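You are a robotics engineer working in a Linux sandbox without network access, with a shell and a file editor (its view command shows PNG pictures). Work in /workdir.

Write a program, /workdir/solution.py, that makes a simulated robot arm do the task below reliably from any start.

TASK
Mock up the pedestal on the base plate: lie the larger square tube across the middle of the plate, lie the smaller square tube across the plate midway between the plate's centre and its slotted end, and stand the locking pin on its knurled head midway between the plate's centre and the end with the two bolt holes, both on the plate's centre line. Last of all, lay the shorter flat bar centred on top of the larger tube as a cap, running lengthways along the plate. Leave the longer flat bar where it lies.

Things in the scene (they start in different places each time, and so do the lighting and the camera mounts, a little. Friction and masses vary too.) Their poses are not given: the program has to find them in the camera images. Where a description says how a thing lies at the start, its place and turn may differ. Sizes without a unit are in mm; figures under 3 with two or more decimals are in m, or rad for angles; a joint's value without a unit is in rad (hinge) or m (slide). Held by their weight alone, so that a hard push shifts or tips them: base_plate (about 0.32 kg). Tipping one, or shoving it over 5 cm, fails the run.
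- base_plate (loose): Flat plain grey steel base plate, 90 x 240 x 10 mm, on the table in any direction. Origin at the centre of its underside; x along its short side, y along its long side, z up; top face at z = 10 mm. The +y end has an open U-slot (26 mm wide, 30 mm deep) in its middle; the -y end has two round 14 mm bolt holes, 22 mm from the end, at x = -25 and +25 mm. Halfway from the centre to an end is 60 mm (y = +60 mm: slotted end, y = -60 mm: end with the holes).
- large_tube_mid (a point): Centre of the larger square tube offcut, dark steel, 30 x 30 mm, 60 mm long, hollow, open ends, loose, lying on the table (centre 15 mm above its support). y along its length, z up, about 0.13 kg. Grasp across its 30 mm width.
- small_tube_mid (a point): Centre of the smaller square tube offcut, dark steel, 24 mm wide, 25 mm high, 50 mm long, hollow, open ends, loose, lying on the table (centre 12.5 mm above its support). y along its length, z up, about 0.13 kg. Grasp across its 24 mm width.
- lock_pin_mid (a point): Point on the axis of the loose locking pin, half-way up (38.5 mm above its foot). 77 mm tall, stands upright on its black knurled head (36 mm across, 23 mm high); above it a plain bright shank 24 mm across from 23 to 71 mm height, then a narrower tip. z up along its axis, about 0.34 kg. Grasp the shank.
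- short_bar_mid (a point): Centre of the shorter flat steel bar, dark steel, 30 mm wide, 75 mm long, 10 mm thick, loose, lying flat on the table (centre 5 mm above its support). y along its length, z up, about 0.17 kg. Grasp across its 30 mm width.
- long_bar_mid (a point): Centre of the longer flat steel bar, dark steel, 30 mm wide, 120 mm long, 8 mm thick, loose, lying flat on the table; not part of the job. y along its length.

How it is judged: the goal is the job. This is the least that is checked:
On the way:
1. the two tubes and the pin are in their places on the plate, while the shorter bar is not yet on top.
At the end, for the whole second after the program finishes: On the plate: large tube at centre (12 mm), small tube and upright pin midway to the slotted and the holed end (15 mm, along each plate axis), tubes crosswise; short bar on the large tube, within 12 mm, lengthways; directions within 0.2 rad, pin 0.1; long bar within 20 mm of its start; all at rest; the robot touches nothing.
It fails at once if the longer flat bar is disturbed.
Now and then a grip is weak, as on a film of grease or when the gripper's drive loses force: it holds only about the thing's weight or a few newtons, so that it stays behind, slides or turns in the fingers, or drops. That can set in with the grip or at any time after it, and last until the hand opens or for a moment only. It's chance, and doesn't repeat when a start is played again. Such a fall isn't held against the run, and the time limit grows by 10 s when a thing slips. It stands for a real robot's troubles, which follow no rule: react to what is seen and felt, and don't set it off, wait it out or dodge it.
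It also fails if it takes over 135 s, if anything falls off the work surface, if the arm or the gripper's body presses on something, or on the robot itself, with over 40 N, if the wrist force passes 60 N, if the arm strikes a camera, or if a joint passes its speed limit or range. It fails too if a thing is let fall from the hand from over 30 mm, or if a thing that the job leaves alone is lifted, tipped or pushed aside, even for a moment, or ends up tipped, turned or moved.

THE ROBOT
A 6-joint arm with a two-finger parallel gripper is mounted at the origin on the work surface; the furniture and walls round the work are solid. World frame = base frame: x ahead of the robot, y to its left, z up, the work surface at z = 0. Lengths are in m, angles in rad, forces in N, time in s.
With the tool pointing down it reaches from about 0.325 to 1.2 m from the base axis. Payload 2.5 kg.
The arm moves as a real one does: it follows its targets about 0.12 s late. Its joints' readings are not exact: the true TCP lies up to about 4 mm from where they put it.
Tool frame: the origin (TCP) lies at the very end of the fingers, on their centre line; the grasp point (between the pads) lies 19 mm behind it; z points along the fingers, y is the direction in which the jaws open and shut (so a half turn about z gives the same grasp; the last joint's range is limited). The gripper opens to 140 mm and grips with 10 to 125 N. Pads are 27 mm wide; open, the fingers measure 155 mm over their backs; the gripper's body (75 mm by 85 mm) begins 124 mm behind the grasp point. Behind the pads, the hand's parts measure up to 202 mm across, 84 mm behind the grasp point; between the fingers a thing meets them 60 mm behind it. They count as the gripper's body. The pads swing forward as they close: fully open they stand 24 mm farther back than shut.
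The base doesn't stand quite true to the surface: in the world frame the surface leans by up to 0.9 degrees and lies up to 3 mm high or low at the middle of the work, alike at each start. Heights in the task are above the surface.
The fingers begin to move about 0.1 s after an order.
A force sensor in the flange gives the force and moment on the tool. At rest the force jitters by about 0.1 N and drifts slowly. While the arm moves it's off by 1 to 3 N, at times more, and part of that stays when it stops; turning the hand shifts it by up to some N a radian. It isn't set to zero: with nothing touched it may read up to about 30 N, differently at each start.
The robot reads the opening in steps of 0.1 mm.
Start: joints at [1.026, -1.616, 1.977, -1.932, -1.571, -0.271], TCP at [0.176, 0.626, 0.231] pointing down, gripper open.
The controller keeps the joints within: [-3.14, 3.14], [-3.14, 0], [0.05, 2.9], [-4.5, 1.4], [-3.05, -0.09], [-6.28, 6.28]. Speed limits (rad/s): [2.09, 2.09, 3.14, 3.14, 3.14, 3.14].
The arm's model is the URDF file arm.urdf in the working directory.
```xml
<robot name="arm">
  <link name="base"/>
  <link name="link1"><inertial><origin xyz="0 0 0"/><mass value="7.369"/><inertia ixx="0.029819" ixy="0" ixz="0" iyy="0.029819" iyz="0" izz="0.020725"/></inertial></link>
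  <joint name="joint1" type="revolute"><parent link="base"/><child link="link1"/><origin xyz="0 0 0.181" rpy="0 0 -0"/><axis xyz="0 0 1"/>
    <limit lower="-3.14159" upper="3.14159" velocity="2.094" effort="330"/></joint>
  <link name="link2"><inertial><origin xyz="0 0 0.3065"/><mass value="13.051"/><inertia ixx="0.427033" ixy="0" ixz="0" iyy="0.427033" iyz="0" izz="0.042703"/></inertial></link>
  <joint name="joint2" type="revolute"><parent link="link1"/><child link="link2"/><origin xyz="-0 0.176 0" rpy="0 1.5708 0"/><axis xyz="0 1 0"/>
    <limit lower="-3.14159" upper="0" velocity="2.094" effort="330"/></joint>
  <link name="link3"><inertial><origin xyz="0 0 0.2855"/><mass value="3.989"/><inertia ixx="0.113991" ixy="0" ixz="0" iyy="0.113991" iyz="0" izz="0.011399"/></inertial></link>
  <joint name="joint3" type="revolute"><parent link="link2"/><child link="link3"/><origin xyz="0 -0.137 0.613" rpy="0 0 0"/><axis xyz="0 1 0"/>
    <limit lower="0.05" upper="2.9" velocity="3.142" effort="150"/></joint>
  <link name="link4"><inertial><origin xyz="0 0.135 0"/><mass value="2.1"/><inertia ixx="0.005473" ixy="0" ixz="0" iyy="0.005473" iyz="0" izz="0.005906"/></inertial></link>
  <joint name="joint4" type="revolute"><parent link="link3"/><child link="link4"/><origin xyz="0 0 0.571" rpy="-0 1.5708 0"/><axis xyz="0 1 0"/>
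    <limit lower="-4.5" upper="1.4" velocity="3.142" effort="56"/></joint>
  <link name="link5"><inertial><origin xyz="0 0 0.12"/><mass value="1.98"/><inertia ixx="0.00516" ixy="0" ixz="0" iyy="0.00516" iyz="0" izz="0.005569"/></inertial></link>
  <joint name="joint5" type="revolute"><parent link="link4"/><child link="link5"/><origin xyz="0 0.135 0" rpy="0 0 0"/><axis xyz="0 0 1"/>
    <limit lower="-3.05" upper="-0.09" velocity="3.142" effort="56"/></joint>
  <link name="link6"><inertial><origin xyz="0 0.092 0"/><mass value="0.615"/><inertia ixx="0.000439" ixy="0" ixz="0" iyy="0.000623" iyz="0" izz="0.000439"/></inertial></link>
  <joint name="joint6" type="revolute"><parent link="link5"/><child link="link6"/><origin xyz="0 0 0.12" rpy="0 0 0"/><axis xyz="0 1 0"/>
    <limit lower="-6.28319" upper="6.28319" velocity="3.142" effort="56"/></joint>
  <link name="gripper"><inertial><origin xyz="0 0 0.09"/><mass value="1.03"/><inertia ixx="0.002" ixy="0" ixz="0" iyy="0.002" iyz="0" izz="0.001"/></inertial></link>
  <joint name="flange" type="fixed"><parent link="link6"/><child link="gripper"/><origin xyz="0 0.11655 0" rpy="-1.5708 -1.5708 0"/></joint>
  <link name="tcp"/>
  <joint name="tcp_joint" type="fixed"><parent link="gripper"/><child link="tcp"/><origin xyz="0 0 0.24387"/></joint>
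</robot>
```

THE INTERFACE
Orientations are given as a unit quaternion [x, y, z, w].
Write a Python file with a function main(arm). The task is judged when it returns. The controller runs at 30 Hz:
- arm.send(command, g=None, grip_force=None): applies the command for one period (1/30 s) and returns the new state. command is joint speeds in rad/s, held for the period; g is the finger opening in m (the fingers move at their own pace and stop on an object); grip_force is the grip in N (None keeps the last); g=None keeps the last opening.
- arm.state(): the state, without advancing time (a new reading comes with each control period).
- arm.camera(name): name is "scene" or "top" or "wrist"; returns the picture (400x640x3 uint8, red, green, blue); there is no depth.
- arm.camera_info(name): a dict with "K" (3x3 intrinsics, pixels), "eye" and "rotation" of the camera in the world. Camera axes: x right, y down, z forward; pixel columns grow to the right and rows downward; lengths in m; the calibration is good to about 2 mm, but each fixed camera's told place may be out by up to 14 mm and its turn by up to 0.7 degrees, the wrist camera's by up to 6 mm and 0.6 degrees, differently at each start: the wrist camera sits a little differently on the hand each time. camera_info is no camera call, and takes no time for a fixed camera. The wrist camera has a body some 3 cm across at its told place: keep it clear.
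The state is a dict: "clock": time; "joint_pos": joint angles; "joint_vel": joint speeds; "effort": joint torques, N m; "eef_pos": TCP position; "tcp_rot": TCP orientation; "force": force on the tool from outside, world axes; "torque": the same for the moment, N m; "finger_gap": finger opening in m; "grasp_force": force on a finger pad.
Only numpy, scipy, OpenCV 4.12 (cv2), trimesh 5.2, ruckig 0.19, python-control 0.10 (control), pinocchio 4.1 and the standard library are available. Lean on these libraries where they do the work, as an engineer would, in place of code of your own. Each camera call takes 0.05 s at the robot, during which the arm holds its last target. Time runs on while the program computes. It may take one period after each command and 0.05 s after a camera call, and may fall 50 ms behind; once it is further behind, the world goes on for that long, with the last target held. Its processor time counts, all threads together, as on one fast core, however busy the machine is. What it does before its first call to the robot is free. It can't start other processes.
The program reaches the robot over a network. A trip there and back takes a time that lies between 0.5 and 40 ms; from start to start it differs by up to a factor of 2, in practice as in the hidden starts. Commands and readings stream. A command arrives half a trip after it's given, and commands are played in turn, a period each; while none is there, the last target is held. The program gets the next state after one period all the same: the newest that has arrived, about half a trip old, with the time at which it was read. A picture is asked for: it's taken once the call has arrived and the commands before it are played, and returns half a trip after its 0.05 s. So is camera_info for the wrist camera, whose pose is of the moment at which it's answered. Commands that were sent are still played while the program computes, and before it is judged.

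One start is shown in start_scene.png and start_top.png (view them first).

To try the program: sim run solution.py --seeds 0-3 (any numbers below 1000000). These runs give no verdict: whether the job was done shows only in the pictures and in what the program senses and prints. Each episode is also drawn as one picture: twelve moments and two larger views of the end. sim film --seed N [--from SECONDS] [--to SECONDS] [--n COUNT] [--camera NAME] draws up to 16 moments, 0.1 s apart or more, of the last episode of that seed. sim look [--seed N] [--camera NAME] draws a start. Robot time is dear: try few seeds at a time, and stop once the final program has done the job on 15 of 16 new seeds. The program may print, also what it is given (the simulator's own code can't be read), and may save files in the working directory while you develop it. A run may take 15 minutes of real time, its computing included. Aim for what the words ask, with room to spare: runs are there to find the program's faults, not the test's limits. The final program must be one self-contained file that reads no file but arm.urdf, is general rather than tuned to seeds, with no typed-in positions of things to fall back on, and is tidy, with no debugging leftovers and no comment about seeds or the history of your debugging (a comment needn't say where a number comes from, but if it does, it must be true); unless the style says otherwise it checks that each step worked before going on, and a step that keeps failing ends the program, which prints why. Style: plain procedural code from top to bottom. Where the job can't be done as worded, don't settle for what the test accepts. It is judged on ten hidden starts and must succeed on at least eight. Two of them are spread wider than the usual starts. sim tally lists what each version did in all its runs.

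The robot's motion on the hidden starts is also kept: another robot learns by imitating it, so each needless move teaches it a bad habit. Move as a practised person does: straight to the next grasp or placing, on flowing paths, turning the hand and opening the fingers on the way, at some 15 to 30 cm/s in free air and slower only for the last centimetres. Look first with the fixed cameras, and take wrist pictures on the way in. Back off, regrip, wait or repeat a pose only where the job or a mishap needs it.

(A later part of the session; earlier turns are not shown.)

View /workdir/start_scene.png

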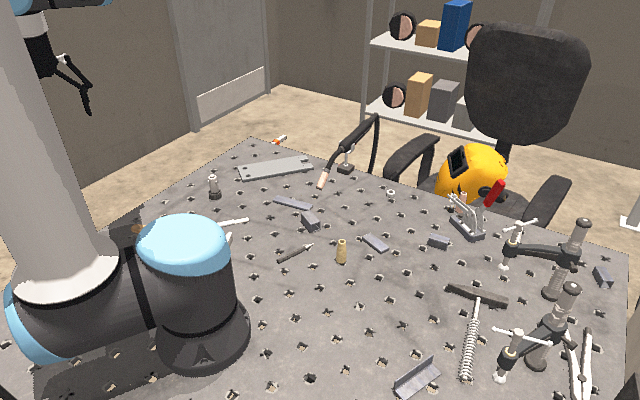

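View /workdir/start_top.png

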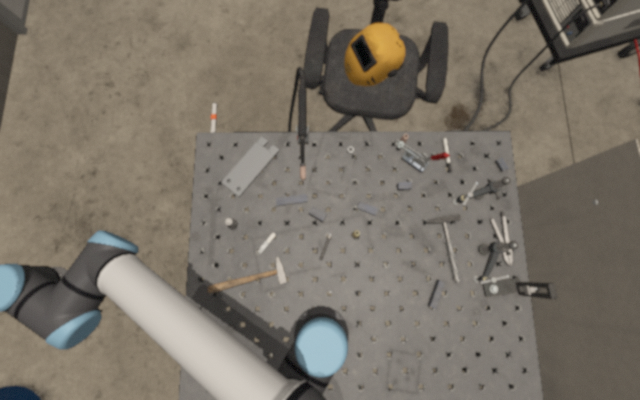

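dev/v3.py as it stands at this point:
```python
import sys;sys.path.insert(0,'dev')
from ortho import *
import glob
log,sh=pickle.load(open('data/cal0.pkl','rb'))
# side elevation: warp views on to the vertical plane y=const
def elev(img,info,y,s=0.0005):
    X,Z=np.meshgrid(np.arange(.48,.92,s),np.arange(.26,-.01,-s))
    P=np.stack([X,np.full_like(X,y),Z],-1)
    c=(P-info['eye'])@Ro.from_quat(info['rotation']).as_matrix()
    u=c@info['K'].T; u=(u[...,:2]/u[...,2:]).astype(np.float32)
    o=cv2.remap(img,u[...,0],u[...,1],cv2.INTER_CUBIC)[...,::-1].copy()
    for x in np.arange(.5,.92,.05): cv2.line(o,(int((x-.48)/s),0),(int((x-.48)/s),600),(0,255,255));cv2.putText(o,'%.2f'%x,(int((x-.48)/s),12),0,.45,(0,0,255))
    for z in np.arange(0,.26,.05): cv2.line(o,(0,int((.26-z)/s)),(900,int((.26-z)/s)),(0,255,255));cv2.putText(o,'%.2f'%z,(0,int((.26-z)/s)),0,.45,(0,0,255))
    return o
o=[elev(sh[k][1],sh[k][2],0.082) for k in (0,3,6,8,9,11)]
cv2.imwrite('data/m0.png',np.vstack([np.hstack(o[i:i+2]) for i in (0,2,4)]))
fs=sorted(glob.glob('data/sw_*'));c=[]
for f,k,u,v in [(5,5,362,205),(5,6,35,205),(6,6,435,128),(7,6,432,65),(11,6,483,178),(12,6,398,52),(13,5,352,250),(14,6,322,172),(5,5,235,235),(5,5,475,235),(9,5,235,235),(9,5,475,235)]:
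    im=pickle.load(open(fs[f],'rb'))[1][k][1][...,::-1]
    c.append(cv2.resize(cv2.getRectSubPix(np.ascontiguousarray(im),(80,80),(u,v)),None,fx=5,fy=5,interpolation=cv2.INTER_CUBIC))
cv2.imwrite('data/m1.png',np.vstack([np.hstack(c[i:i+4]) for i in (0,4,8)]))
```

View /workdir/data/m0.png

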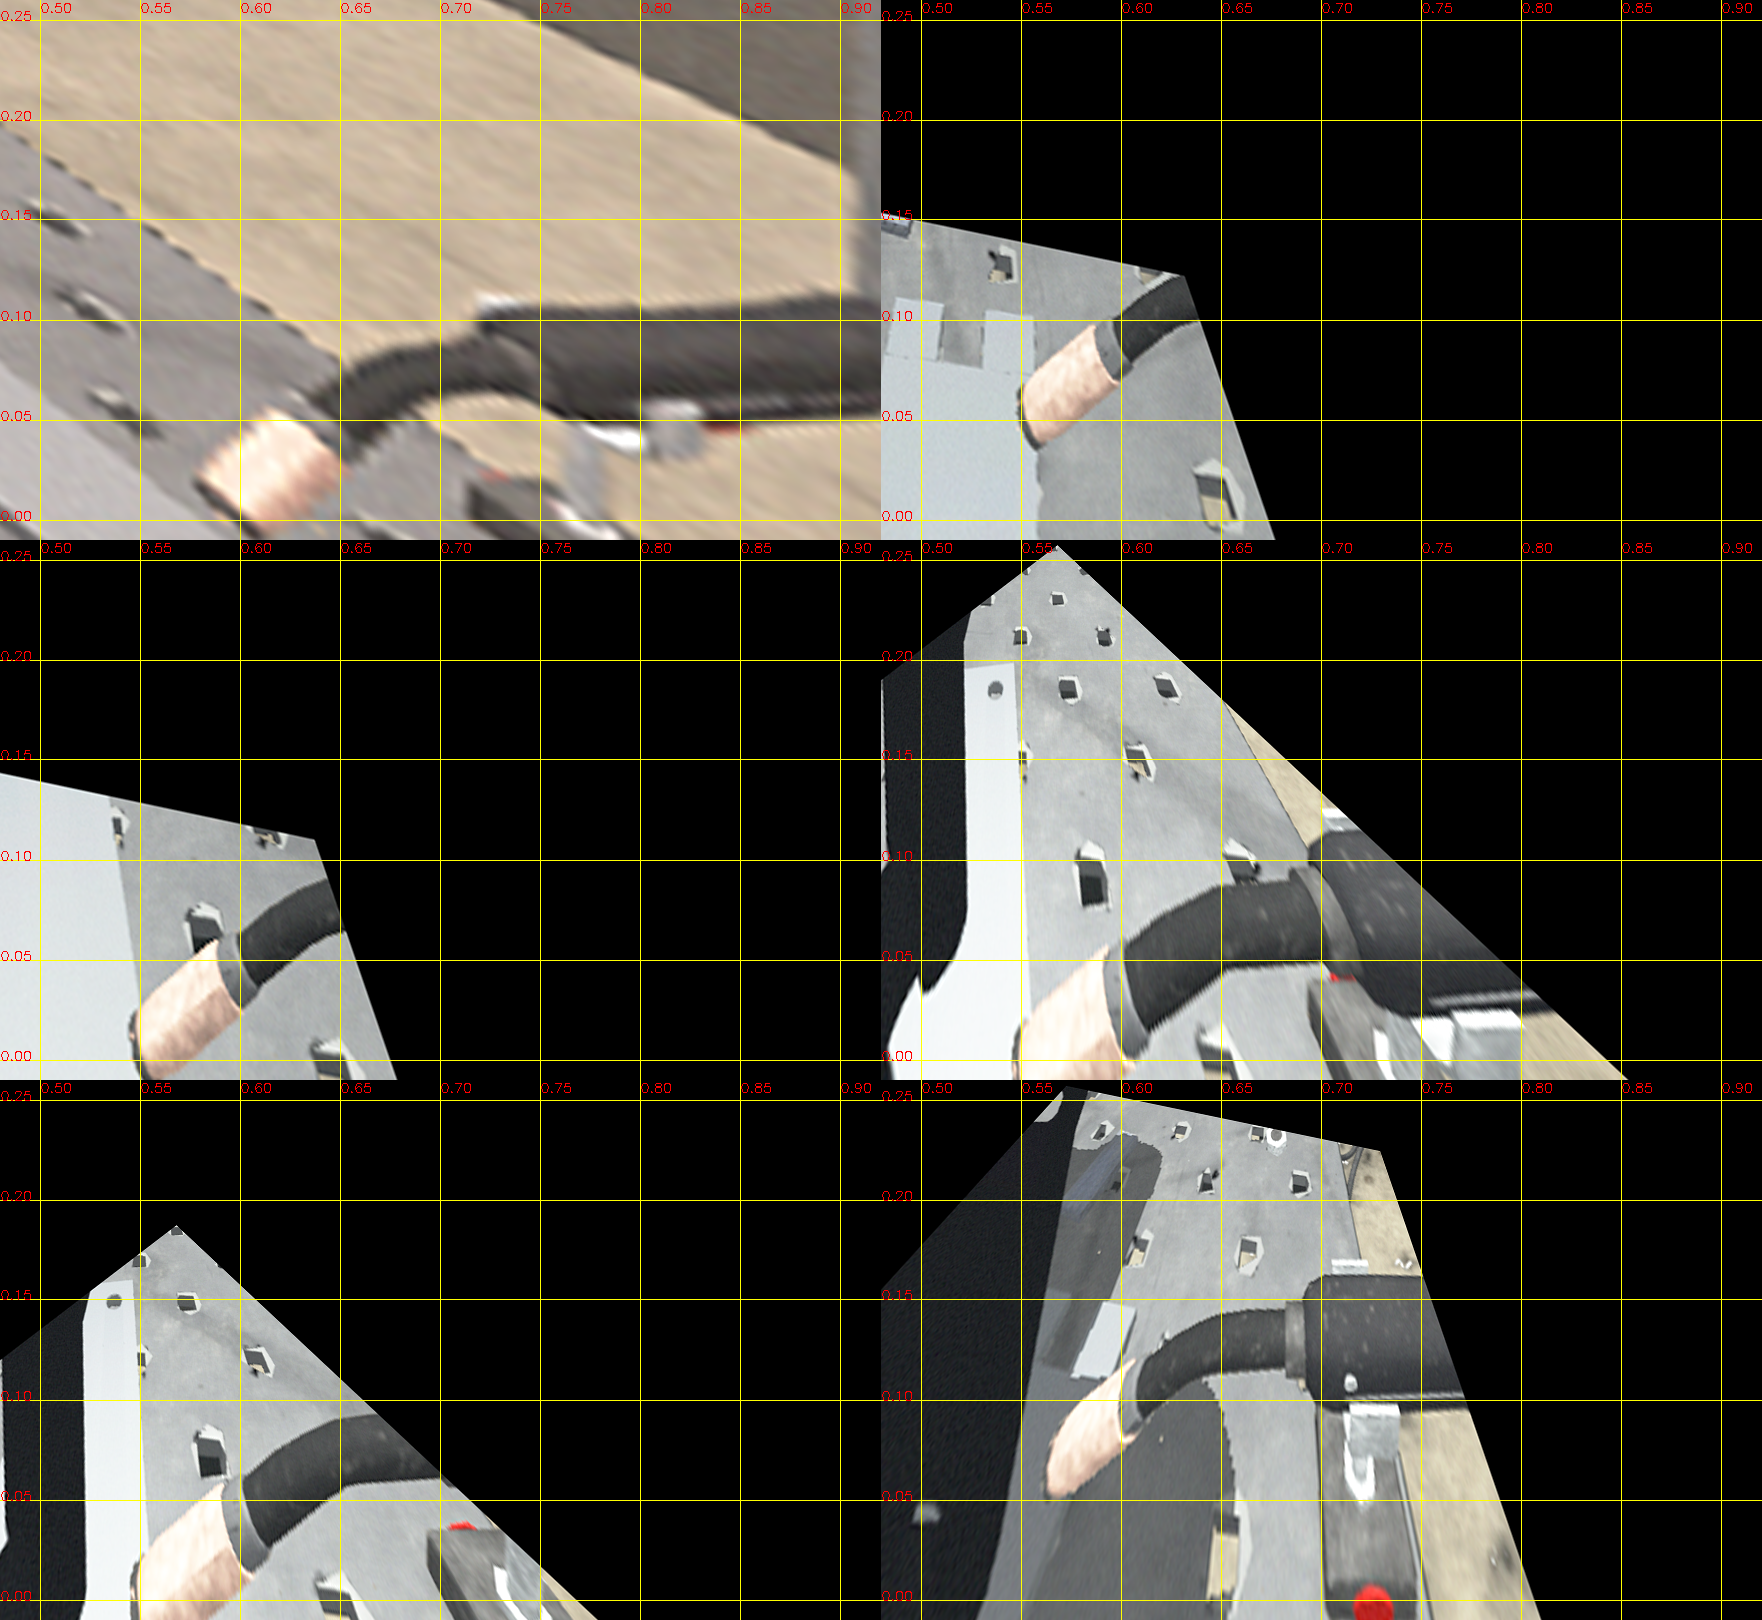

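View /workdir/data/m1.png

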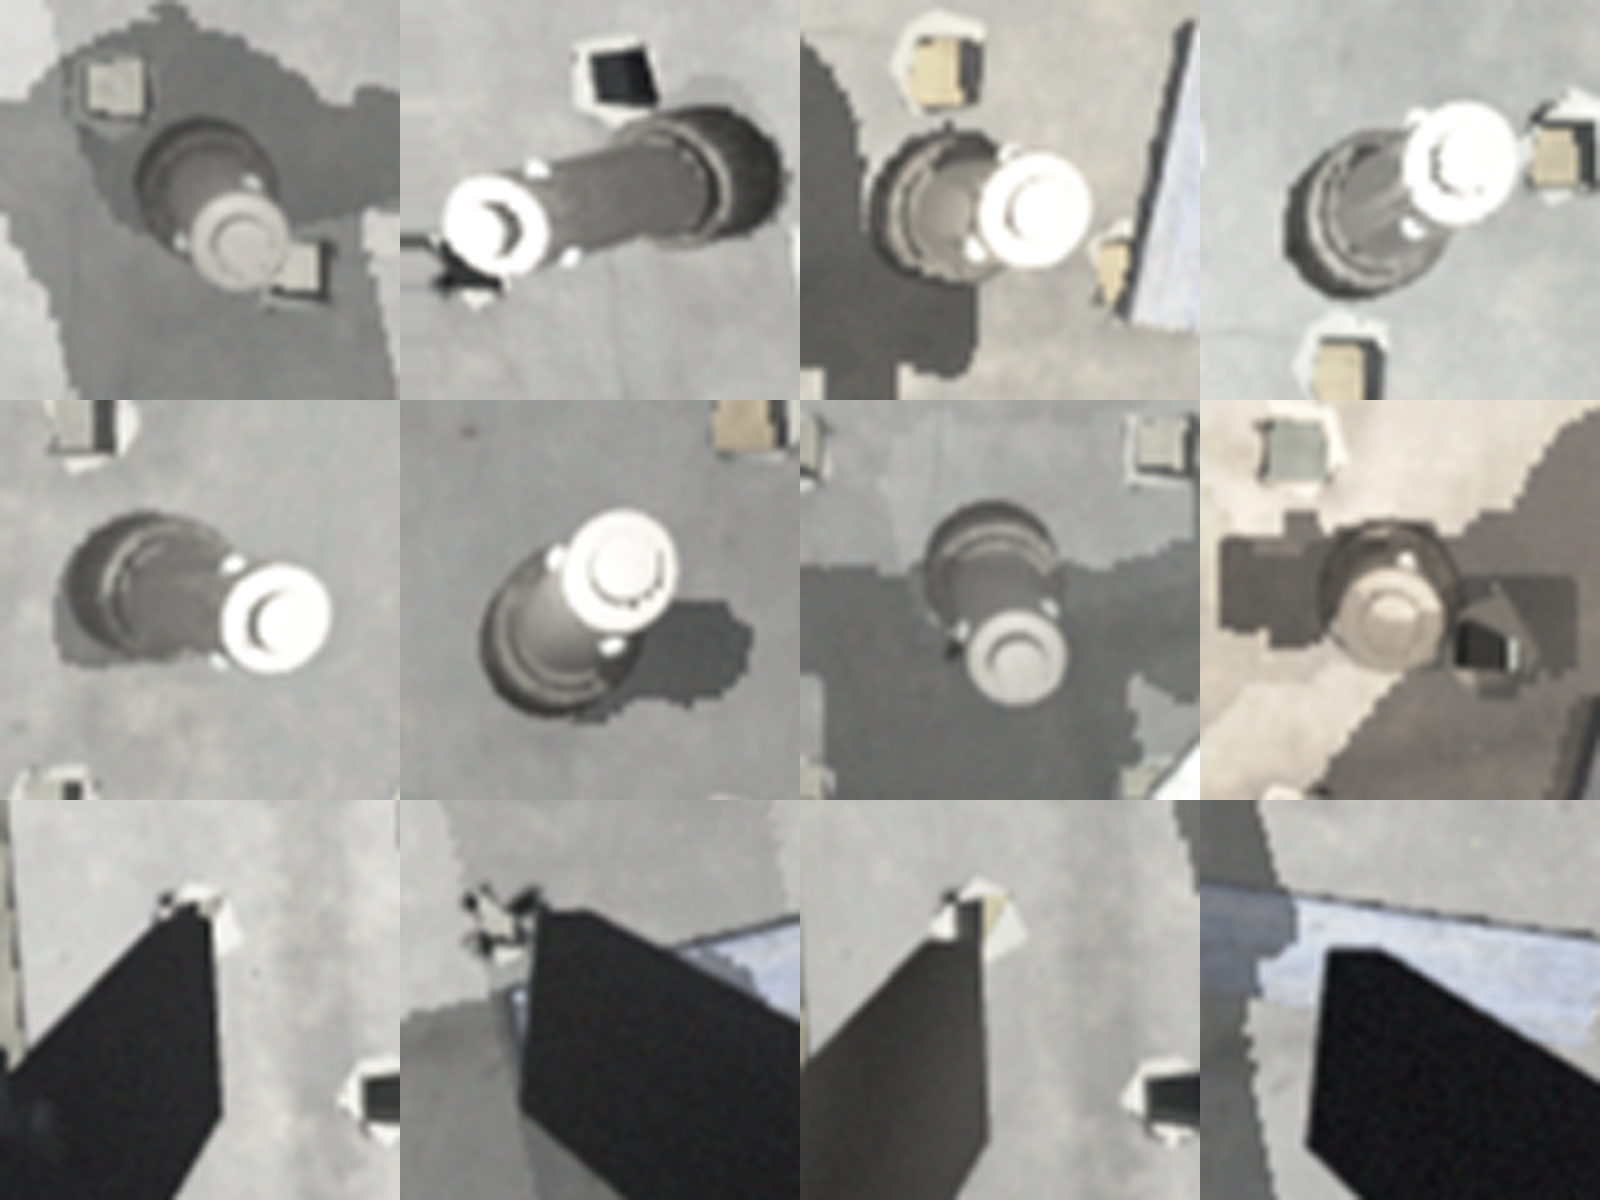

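```bash
cd /workdir; cat > dev/a_head.py <<'E'
"""Mock up the pedestal: two tubes and a pin on the base plate, then the short bar as a cap.

The fixed cameras find the parts, the wrist camera refines each pose on the way in and checks
each placing on the way out. All geometry is in the table frame (z = 0 on the work surface).
A part's pose is a 4x4 matrix with its origin in the part's middle; the hand's pose is the
vector (x, y, z, yaw, pitch) of its TCP.
"""
import itertools
import time
from types import SimpleNamespace

import cv2
import numpy as np
import pinocchio as pin
from scipy.spatial.transform import Rotation

cv2.setNumThreads(1)
X, Y, Z = np.eye(3)

# ---------------------------------------------------------------- the parts

PLATE, LARGE, SMALL, PIN, CAP, LONG = (
    "base plate", "large tube", "small tube", "locking pin", "short bar", "long bar")
SIZE = {PLATE: np.array([0.090, 0.240, 0.010]), LARGE: np.array([0.030, 0.060, 0.030]),
        SMALL: np.array([0.024, 0.050, 0.025]), PIN: np.array([0.024, 0.024, 0.077]),
        CAP: np.array([0.030, 0.075, 0.010]), LONG: np.array([0.030, 0.120, 0.008])}
HEAD_RADIUS, HEAD_TOP, SHANK_TOP = 0.018, 0.023 - 0.0385, 0.071 - 0.0385

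# ---------------------------------------------------------------- the cell

# The work surface in the robot's frame, measured by touching it with the fingertips.
TABLE = np.eye(4)
TABLE[:3, :3] = Rotation.from_rotvec([-0.00904, -0.00055, 0]).as_matrix()
TABLE[2, 3] = -0.0003
FROM_BASE = np.linalg.inv(TABLE)
WORK_AREA = (0.22, 0.78, -0.56, 0.54)       # x from, x to, y from, y to: where parts are looked for

E
cat > dev/b_vision.py <<'E'
# ---------------------------------------------------------------- geometry

def turn(axis, angle):
    return pin.exp3(np.asarray(axis, float) * angle)


def frame(position, rotation=np.eye(3)):
    pose = np.eye(4)
    pose[:3, :3], pose[:3, 3] = rotation, position
    return pose


def apply(pose, points):
    return points @ pose[:3, :3].T + pose[:3, 3]


def wrap(angle, period):
    return (angle + period / 2) % period - period / 2


def box(low, high):
    return np.array(list(itertools.product(*zip(low, high))), float)


def discs(radius, heights, x=0.0, y=0.0):
    return np.array([(x + radius * np.cos(a), y + radius * np.sin(a), z)
                     for z in heights for a in np.arange(16) * np.pi / 8])


# ---------------------------------------------------------------- vision

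def looks(name):
    """A part as convex pieces: (vertices, solid, weights). The weights say how a piece's outline
    shows: bluer inside than outside, brighter inside, or just any step in brightness."""
    half = SIZE[name] / 2
    top_face = box(half * (-1, -1, 1), half)
    if name == PLATE:
        top = half[2]
        return [(top_face, False, (0.4, 0.6, 0)),
                (box((-0.013, 0.090, top), (0.013, 0.120, top)), False, (-0.4, -0.6, 0)),
                (discs(0.007, [top], -0.025, -0.098), False, (0, -1, 0)),
                (discs(0.007, [top], 0.025, -0.098), False, (0, -1, 0))]
    if name == PIN:
        return [(discs(HEAD_RADIUS, [-half[2], HEAD_TOP]), True, (0, -0.8, 0.2)),
                (discs(half[0], [HEAD_TOP, SHANK_TOP]), True, (0, 0, 0.4)),
                (discs(half[0], [SHANK_TOP]), False, (0, 1.3, 0))]
    return [(box(-half, half), True, (1, 0, 0.1)), (top_face, False, (0, 0, 0.2))]


LOOKS = {name: looks(name) for name in SIZE}


def make_view(picture, K, pose):
    """A picture as blueness and log brightness, which shadows only shift, and a mask of what counts."""
    logs = np.log(cv2.GaussianBlur(picture.astype(np.float32), (0, 0), 0.7) + 4)
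    layers = cv2.transform(logs, np.array([[-0.5, -0.5, 1], [1 / 3, 1 / 3, 1 / 3], [0, 0, 0]]))
    layers[..., 2] = 1
    return SimpleNamespace(layers=layers, K=K, pose=pose)


def project(view, points):
    rays = (points - view.pose[:3, 3]) @ (view.pose[:3, :3] @ view.K.T)
    return (rays[..., :2] / np.maximum(rays[..., 2:], 1e-3)).astype(np.float32)


def sample(view, pixels):
    return cv2.remap(view.layers, np.asarray(pixels, np.float32), None, cv2.INTER_LINEAR)


def hide(view, vertices):
    """Masks out a convex body that stands in the view's way."""
    hull = cv2.convexHull(np.clip(project(view, vertices), -5000, 5000).astype(np.int32))
    cv2.fillConvexPoly(view.layers, hull, (0, 0, 0))


def outline(pieces, pose, view):
    """Points along the pieces' outlines, with their outward normals in the picture and their weights."""
    found, solids = [], []
    for vertices, solid, weights in pieces:
        world = apply(pose, vertices)
        pixels = project(view, world)
        start = cv2.convexHull(pixels, returnPoints=False)[:, 0]
        end = np.roll(start, -1)
        sides = pixels[end] - pixels[start]
        lengths = np.hypot(*sides.T) + 1e-6
        normals = sides[:, ::-1] * (1, -1) / lengths[:, None]
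        count = int(np.clip(lengths.sum() / 3, 10, 90))
        along = np.interp((np.arange(count) + 0.5) / count * lengths.sum(),
                          np.r_[0, np.cumsum(lengths)], np.arange(len(start) + 1))
        side = along.astype(int)
        points = world[start[side]] + (along - side)[:, None] * (world[end[side]] - world[start[side]])
        found.append((points, normals[side], np.tile(weights, (count, 1)) * lengths.sum() / count, solid))
        if solid:
            solids.append((normals, np.sum(normals * pixels[start], axis=1)))
    rows = []
    for points, normals, weights, solid in found:
        keep = np.ones(len(points), bool)
        if solid and len(solids) > 1:
            for faces, offsets in solids:
                keep &= (project(view, points) @ faces.T - offsets).max(axis=1) > -0.5
        rows.append((points[keep], normals[keep], weights[keep]))
    return [np.concatenate(column) for column in zip(*rows)]


def match(pieces, pose, view, shifts, width):
    """How well the outline fits the picture at each shift of the pose, and the share of it in view."""
    points, normals, weights = outline(pieces, pose, view)
    pixels = project(view, points + shifts[:, None])
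    inside, outside = sample(view, pixels - width * normals), sample(view, pixels + width * normals)
    seen = (inside[..., 2] > 0.99) & (outside[..., 2] > 0.99)
    blue, bright = inside[..., 0] - outside[..., 0], inside[..., 1] - outside[..., 1]
    blue, bright = seen * blue / (abs(blue) + 0.04), seen * bright / (abs(bright) + 0.2)
    total = blue @ weights[:, 0] + bright @ weights[:, 1] + abs(bright) @ weights[:, 2]
    size = abs(weights).sum(axis=1)
    share = seen @ size / size.sum()
    return total / size.sum() / (0.3 + 0.7 * share), share


def fit(pieces, guess, view, reach, swing, axes=np.eye(3)):
    """Searches, coarse to fine, for the pose that fits the picture best: shifted by up to `reach`
    along the first two axes and turned by up to `swing` about the third."""
    pose = guess
    pixel = np.linalg.norm(guess[:3, 3] - view.pose[:3, 3]) / view.K[0, 0]
    radius = max(np.linalg.norm(np.cross(piece[0], guess[:3, :3].T @ axes[2]), axis=1).max()
                 for piece in pieces)
    pitch = max(reach / 7, 1.5 * pixel)
    while True:
        steps = np.arange(-np.ceil(reach / pitch), np.ceil(reach / pitch) + 1) * pitch
        shifts = np.stack(np.meshgrid(steps, steps), -1).reshape(-1, 2) @ axes[:2]
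        best = None
        for angle in np.linspace(-swing, swing, 1 + 2 * int(np.ceil(swing * radius / pitch - 1e-6))):
            turned = frame(pose[:3, 3], turn(axes[2], angle) @ pose[:3, :3])
            scores, shares = match(pieces, turned, view, shifts, max(1.5, pitch / pixel))
            strayed = np.linalg.norm(pose[:3, 3] + shifts - guess[:3, 3], axis=1)
            ranks = scores - 0.4 * strayed
            i = ranks.argmax()
            if best is None or ranks[i] > best.rank:
                best = SimpleNamespace(rank=ranks[i], score=scores[i], share=shares[i],
                                       pose=frame(pose[:3, 3] + shifts[i], turned[:3, :3]))
            keep_moving()
        if pitch < 0.5 * pixel:
            return best
        pose, reach, swing, pitch = best.pose, pitch, min(swing, 0.8 * pitch / radius), pitch / 2.5


def sightings(name, view, area, count):
    """Poses at which a patch of the part's size stands out from the table, the clearest first."""
    cell = 0.006 if name == PLATE else 0.004
    width, length, height = SIZE[name]
    xs, ys = np.arange(area[0], area[1], cell), np.arange(area[2], area[3], cell)
    plan = sample(view, project(view, np.stack(np.meshgrid(xs, ys, [height], indexing="ij"), -1)[:, :, 0]))
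    layer = plan[..., :2] @ {PLATE: (3, 1), PIN: (1, 1)}.get(name, (1, 0))
    seen = plan[..., 2] > 0.99
    if not seen.any():
        return []
    layer = np.where(seen, np.clip(layer - np.median(layer[seen]), -0.02 if name in STEEL else -0.5,
                                   0.1 if name in STEEL else 0.5), 0).astype(np.float32)
    span = np.arange(-int(length / 2 / cell) - 6, int(length / 2 / cell) + 7) * cell
    grid = np.stack(np.meshgrid(span, span, indexing="ij"), -1)
    yaws = np.arange(1 if name == PIN else 18) * np.pi / 18
    responses = []
    for yaw in yaws:
        beyond = (abs(grid @ turn(Z, yaw)[:2, :2]) - (width / 2, length / 2)).max(axis=-1)
        inner, ring = beyond < 0, (beyond > 0) & (beyond < 0.014)
        responses.append(cv2.filter2D(layer, -1, inner / inner.sum() - ring / ring.sum()))
        keep_moving()
    response, best_yaw = np.max(responses, axis=0), yaws[np.argmax(responses, axis=0)]
    poses = []
    for _ in range(count):
        i, j = np.unravel_index(response.argmax(), response.shape)
        poses.append(frame((xs[i], ys[j], height / 2), turn(Z, best_yaw[i, j])))
        cv2.circle(response, (int(j), int(i)), int(0.04 / cell), -1, -1)
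    return poses


def survey(top, scene):
    """Finds every part in the two fixed views. Each patch is scored as each part in both views,
    and the parts are then shared out so that no two claim the same patch."""
    def scored(name, guess, reach):
        swing = 0 if name == PIN else 0.15
        above = fit(LOOKS[name], guess, top, 0.008, swing)
        aside = fit(LOOKS[name], above.pose, scene, reach, swing)
        return above.score + aside.score, above.pose, aside.pose

    half_turn = frame((0, 0, 0), turn(Z, np.pi))
    score, plate, plate_aside = max((scored(PLATE, guess @ flip, 0.045)
                                     for guess in sightings(PLATE, top, WORK_AREA, 1)
                                     for flip in (np.eye(4), half_turn)), key=lambda row: row[0])
    scene.pose[:3, 3] += plate[:3, 3] - plate_aside[:3, 3]
    options = [sorted((scored(name, guess, 0.016) for guess in sightings(name, top, WORK_AREA, 6)),
                      key=lambda row: -row[0])[:4] for name in STEEL + [PIN]]

    def worth(choice):
        spots = [row[1][:2, 3] for row in choice]
        clashes = sum(np.hypot(*(a - b)) < 0.04 for a, b in itertools.combinations(spots, 2))
        return sum(row[0] for row in choice) - 10 * clashes

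    chosen = dict(zip(STEEL + [PIN], max(itertools.product(*options), key=worth)))
    chosen[PLATE] = score, plate
    survey.options = options
    return {name: row[1] for name, row in chosen.items()}, {name: row[0] for name, row in chosen.items()}

E
sed -i 's/^HEAD_RADIUS/STEEL = [LARGE, SMALL, CAP, LONG]           # dark steel, which looks bluer than the table\nHEAD_RADIUS/' dev/a_head.py
cat > dev/t1.py <<'E'
import pickle,glob,sys
exec(open('dev/a_head.py').read()+open('dev/b_vision.py').read())
def keep_moving(): pass
def V(s): return make_view(s[1],s[2]['K'],FROM_BASE@frame(s[2]['eye'],Rotation.from_quat(s[2]['rotation']).as_matrix()))
def draw(im,name,pose,v,k=1):
    for p in project(v,outline(LOOKS[name],pose,v)[0]): cv2.circle(im,tuple(int(x) for x in (p+.5)*k),1,COL[name],-1)
COL={PLATE:(0,255,0),LARGE:(0,0,255),SMALL:(0,255,255),CAP:(255,0,255),LONG:(255,0,0),PIN:(0,128,255)}
if __name__=='__main__':
  ims=[];res={}
  for f in sorted(glob.glob('data/sw_*')):
    log,sh=pickle.load(open(f,'rb'));t=time.process_time()
    top,sc=V(sh[2]),V(sh[1]);w,s=survey(top,sc);t=time.process_time()-t;res[f]=w
    print(f[-9:],'%.2f'%t,'%.2f'%s[PLATE],[ (n[:5],round(float(s[n]),2),[round(float(r[0]),2) for r in o[:3]]) for n,o in zip(STEEL+[PIN],survey.options)])
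    im=cv2.resize(sh[2][1][...,::-1],None,fx=2,fy=2)
    for n in w: draw(im,n,w[n],top,2)
    ims.append(im[230:530,370:900])
  cv2.imwrite('data/m0.png',np.vstack([np.hstack(ims[i:i+4]) for i in range(0,20,4)]));pickle.dump(res,open('data/surv.pkl','wb'))
E
python3 dev/t1.py
```

View /workdir/data/m0.png

```text
32330.pkl 0.98 0.41 [('large', 0.75, [0.75, 0.74, 0.73]), ('small', 0.96, [0.96, 0.8, 0.8]), ('short', 0.77, [0.95, 0.85, 0.84]), ('long ', 0.96, [0.96, 0.69, 0.62]), ('locki', 0.85, [0.85, 0.78, 0.73])]
32335.pkl 1.11 0.39 [('large', 0.87, [0.87, 0.85, 0.77]), ('small', 1.02, [1.02, 0.9, 0.81]), ('short', 0.84, [0.94, 0.91, 0.89]), ('long ', 1.01, [1.01, 0.74, 0.72]), ('locki', 1.2, [1.2, 0.84, 0.76])]
32813.pkl 1.18 0.42 [('large', 0.97, [0.97, 0.86, 0.75]), ('small', 1.1, [1.1, 0.86, 0.85]), ('short', 1.03, [1.03, 0.97, 0.95]), ('long ', 1.1, [1.1, 0.98, 0.95]), ('locki', 1.2, [1.2, 0.84, 0.76])]
33085.pkl 0.97 0.82 [('large', 0.8, [0.88, 0.8, 0.78]), ('small', 1.12, [1.12, 1.0, 0.93]), ('short', 1.01, [1.01, 1.01, 1.0]), ('long ', 1.08, [1.08, 0.94, 0.94]), ('locki', 1.18, [1.18, 0.84, 0.74])]
33225.pkl 0.72 0.87 [('large', 1.08, [1.08, 0.94, 0.85]), ('small', 1.14, [1.2, 1.14, 0.98]), ('short', 1.11, [1.11, 1.08, 0.99]), ('long ', 1.11, [1.11, 0.99, 0.92]), ('locki', 1.14, [1.14, 0.9, 0.8])]
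33235.pkl 1.01 0.40 [('large', 1.02, [1.02, 0.87, 0.77]), ('small', 1.04, [1.07, 1.04, 0.93]), ('short', 0.94, [1.01, 1.01, 0.95]), ('long ', 1.07, [1.07, 0.9, 0.88]), ('locki', 1.14, [1.14, 0.8, 0.75])]
33555.pkl 0.69 0.43 [('large', 0.63, [0.78, 0.63, 0.63]), ('small', 0.67, [0.89, 0.67, 0.62]), ('short', 0.65, [0.87, 0.69, 0.65]), ('long ', 0.88, [0.88, 0.85, 0.57]), ('locki', 0.83, [0.83, 0.65, 0.53])]
33803.pkl 0.74 0.83 [('large', 0.91, [0.91, 0.86, 0.79]), ('small', 1.09, [1.09, 0.89, 0.8]), ('short', 1.06, [1.06, 0.99, 0.94]), ('long ', 1.1, [1.1, 0.95, 0.75]), ('locki', 1.19, [1.19, 0.84, 0.75])]
33968.pkl 0.96 0.43 [('large', 0.77, [0.88, 0.83, 0.78]), ('small', 1.11, [1.11, 0.9, 0.9]), ('short', 0.98, [0.98, 0.89, 0.75]), ('long ', 0.84, [0.84, 0.84, 0.72]), ('locki', 0.95, [0.95, 0.89, 0.77])]
34015.pkl 1.13 0.40 [('large', 0.95, [0.95, 0.8, 0.77]), ('small', 1.02, [1.02, 0.99, 0.88]), ('short', 0.88, [0.89, 0.88, 0.86]), ('long ', 0.96, [0.96, 0.79, 0.74]), ('locki', 1.05, [1.05, 0.82, 0.79])]
34235.pkl 1.13 0.41 [('large', 0.92, [0.92, 0.74, 0.73]), ('small', 0.95, [0.95, 0.83, 0.8]), ('short', 1.01, [1.01, 0.96, 0.96]), ('long ', 1.08, [1.08, 0.79, 0.74]), ('locki', 1.07, [1.07, 0.86, 0.8])]
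34401.pkl 1.15 0.43 [('large', 0.86, [1.01, 0.86, 0.84]), ('small', 1.1, [1.1, 0.95, 0.93]), ('short', 0.91, [0.91, 0.67, 0.65]), ('long ', 0.72, [0.88, 0.72, 0.67]), ('locki', 0.85, [0.85, 0.83, 0.72])]
35020.pkl 1.17 0.41 [('large', 0.81, [0.88, 0.82, 0.81]), ('small', 1.13, [1.13, 0.94, 0.87]), ('short', 0.96, [0.96, 0.95, 0.85]), ('long ', 0.98, [0.98, 0.8, 0.72]), ('locki', 0.81, [0.81, 0.72, 0.71])]
35133.pkl 1.04 0.83 [('large', 0.98, [0.98, 0.93, 0.78]), ('small', 1.17, [1.17, 1.03, 0.88]), ('short', 0.96, [1.05, 1.0, 0.98]), ('long ', 1.13, [1.13, 0.99, 0.99]), ('locki', 1.13, [1.13, 0.92, 0.75])]
35320.pkl 0.74 0.81 [('large', 1.05, [1.05, 0.84, 0.83]), ('small', 1.03, [1.13, 1.03, 0.97]), ('short', 1.09, [1.09, 1.04, 1.04]), ('long ', 1.01, [1.01, 1.0, 0.99]), ('locki', 1.02, [1.02, 0.85, 0.79])]
35557.pkl 0.72 0.72 [('large', 0.93, [0.93, 0.85, 0.84]), ('small', 1.08, [1.08, 0.87, 0.87]), ('short', 1.08, [1.08, 0.99, 0.92]), ('long ', 1.11, [1.11, 0.94, 0.78]), ('locki', 0.98, [0.98, 0.83, 0.8])]
35625.pkl 0.89 0.43 [('large', 0.55, [0.73, 0.59, 0.58]), ('small', 0.73, [0.9, 0.8, 0.75]), ('short', 0.84, [0.89, 0.84, 0.76]), ('long ', 0.96, [0.96, 0.9, 0.69]), ('locki', 0.79, [0.79, 0.65, 0.57])]
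35709.pkl 1.15 0.89 [('large', 0.96, [0.96, 0.83, 0.81]), ('small', 1.07, [1.07, 1.05, 0.87]), ('short', 1.04, [1.04, 1.02, 1.0]), ('long ', 1.14, [1.14, 0.98, 0.97]), ('locki', 1.04, [1.04, 0.88, 0.77])]
35906.pkl 1.05 0.90 [('large', 0.82, [0.88, 0.83, 0.82]), ('small', 1.08, [1.08, 0.92, 0.86]), ('short', 1.09, [1.09, 1.0, 0.96]), ('long ', 1.11, [1.11, 0.97, 0.83]), ('locki', 1.2, [1.2, 0.9, 0.72])]
36424.pkl 1.11 0.41 [('large', 0.78, [0.78, 0.73, 0.71]), ('small', 1.06, [1.06, 0.91, 0.88]), ('short', 0.9, [1.04, 0.98, 0.9]), ('long ', 1.0, [1.0, 0.87, 0.79]), ('locki', 1.07, [1.07, 0.86, 0.77])]
```

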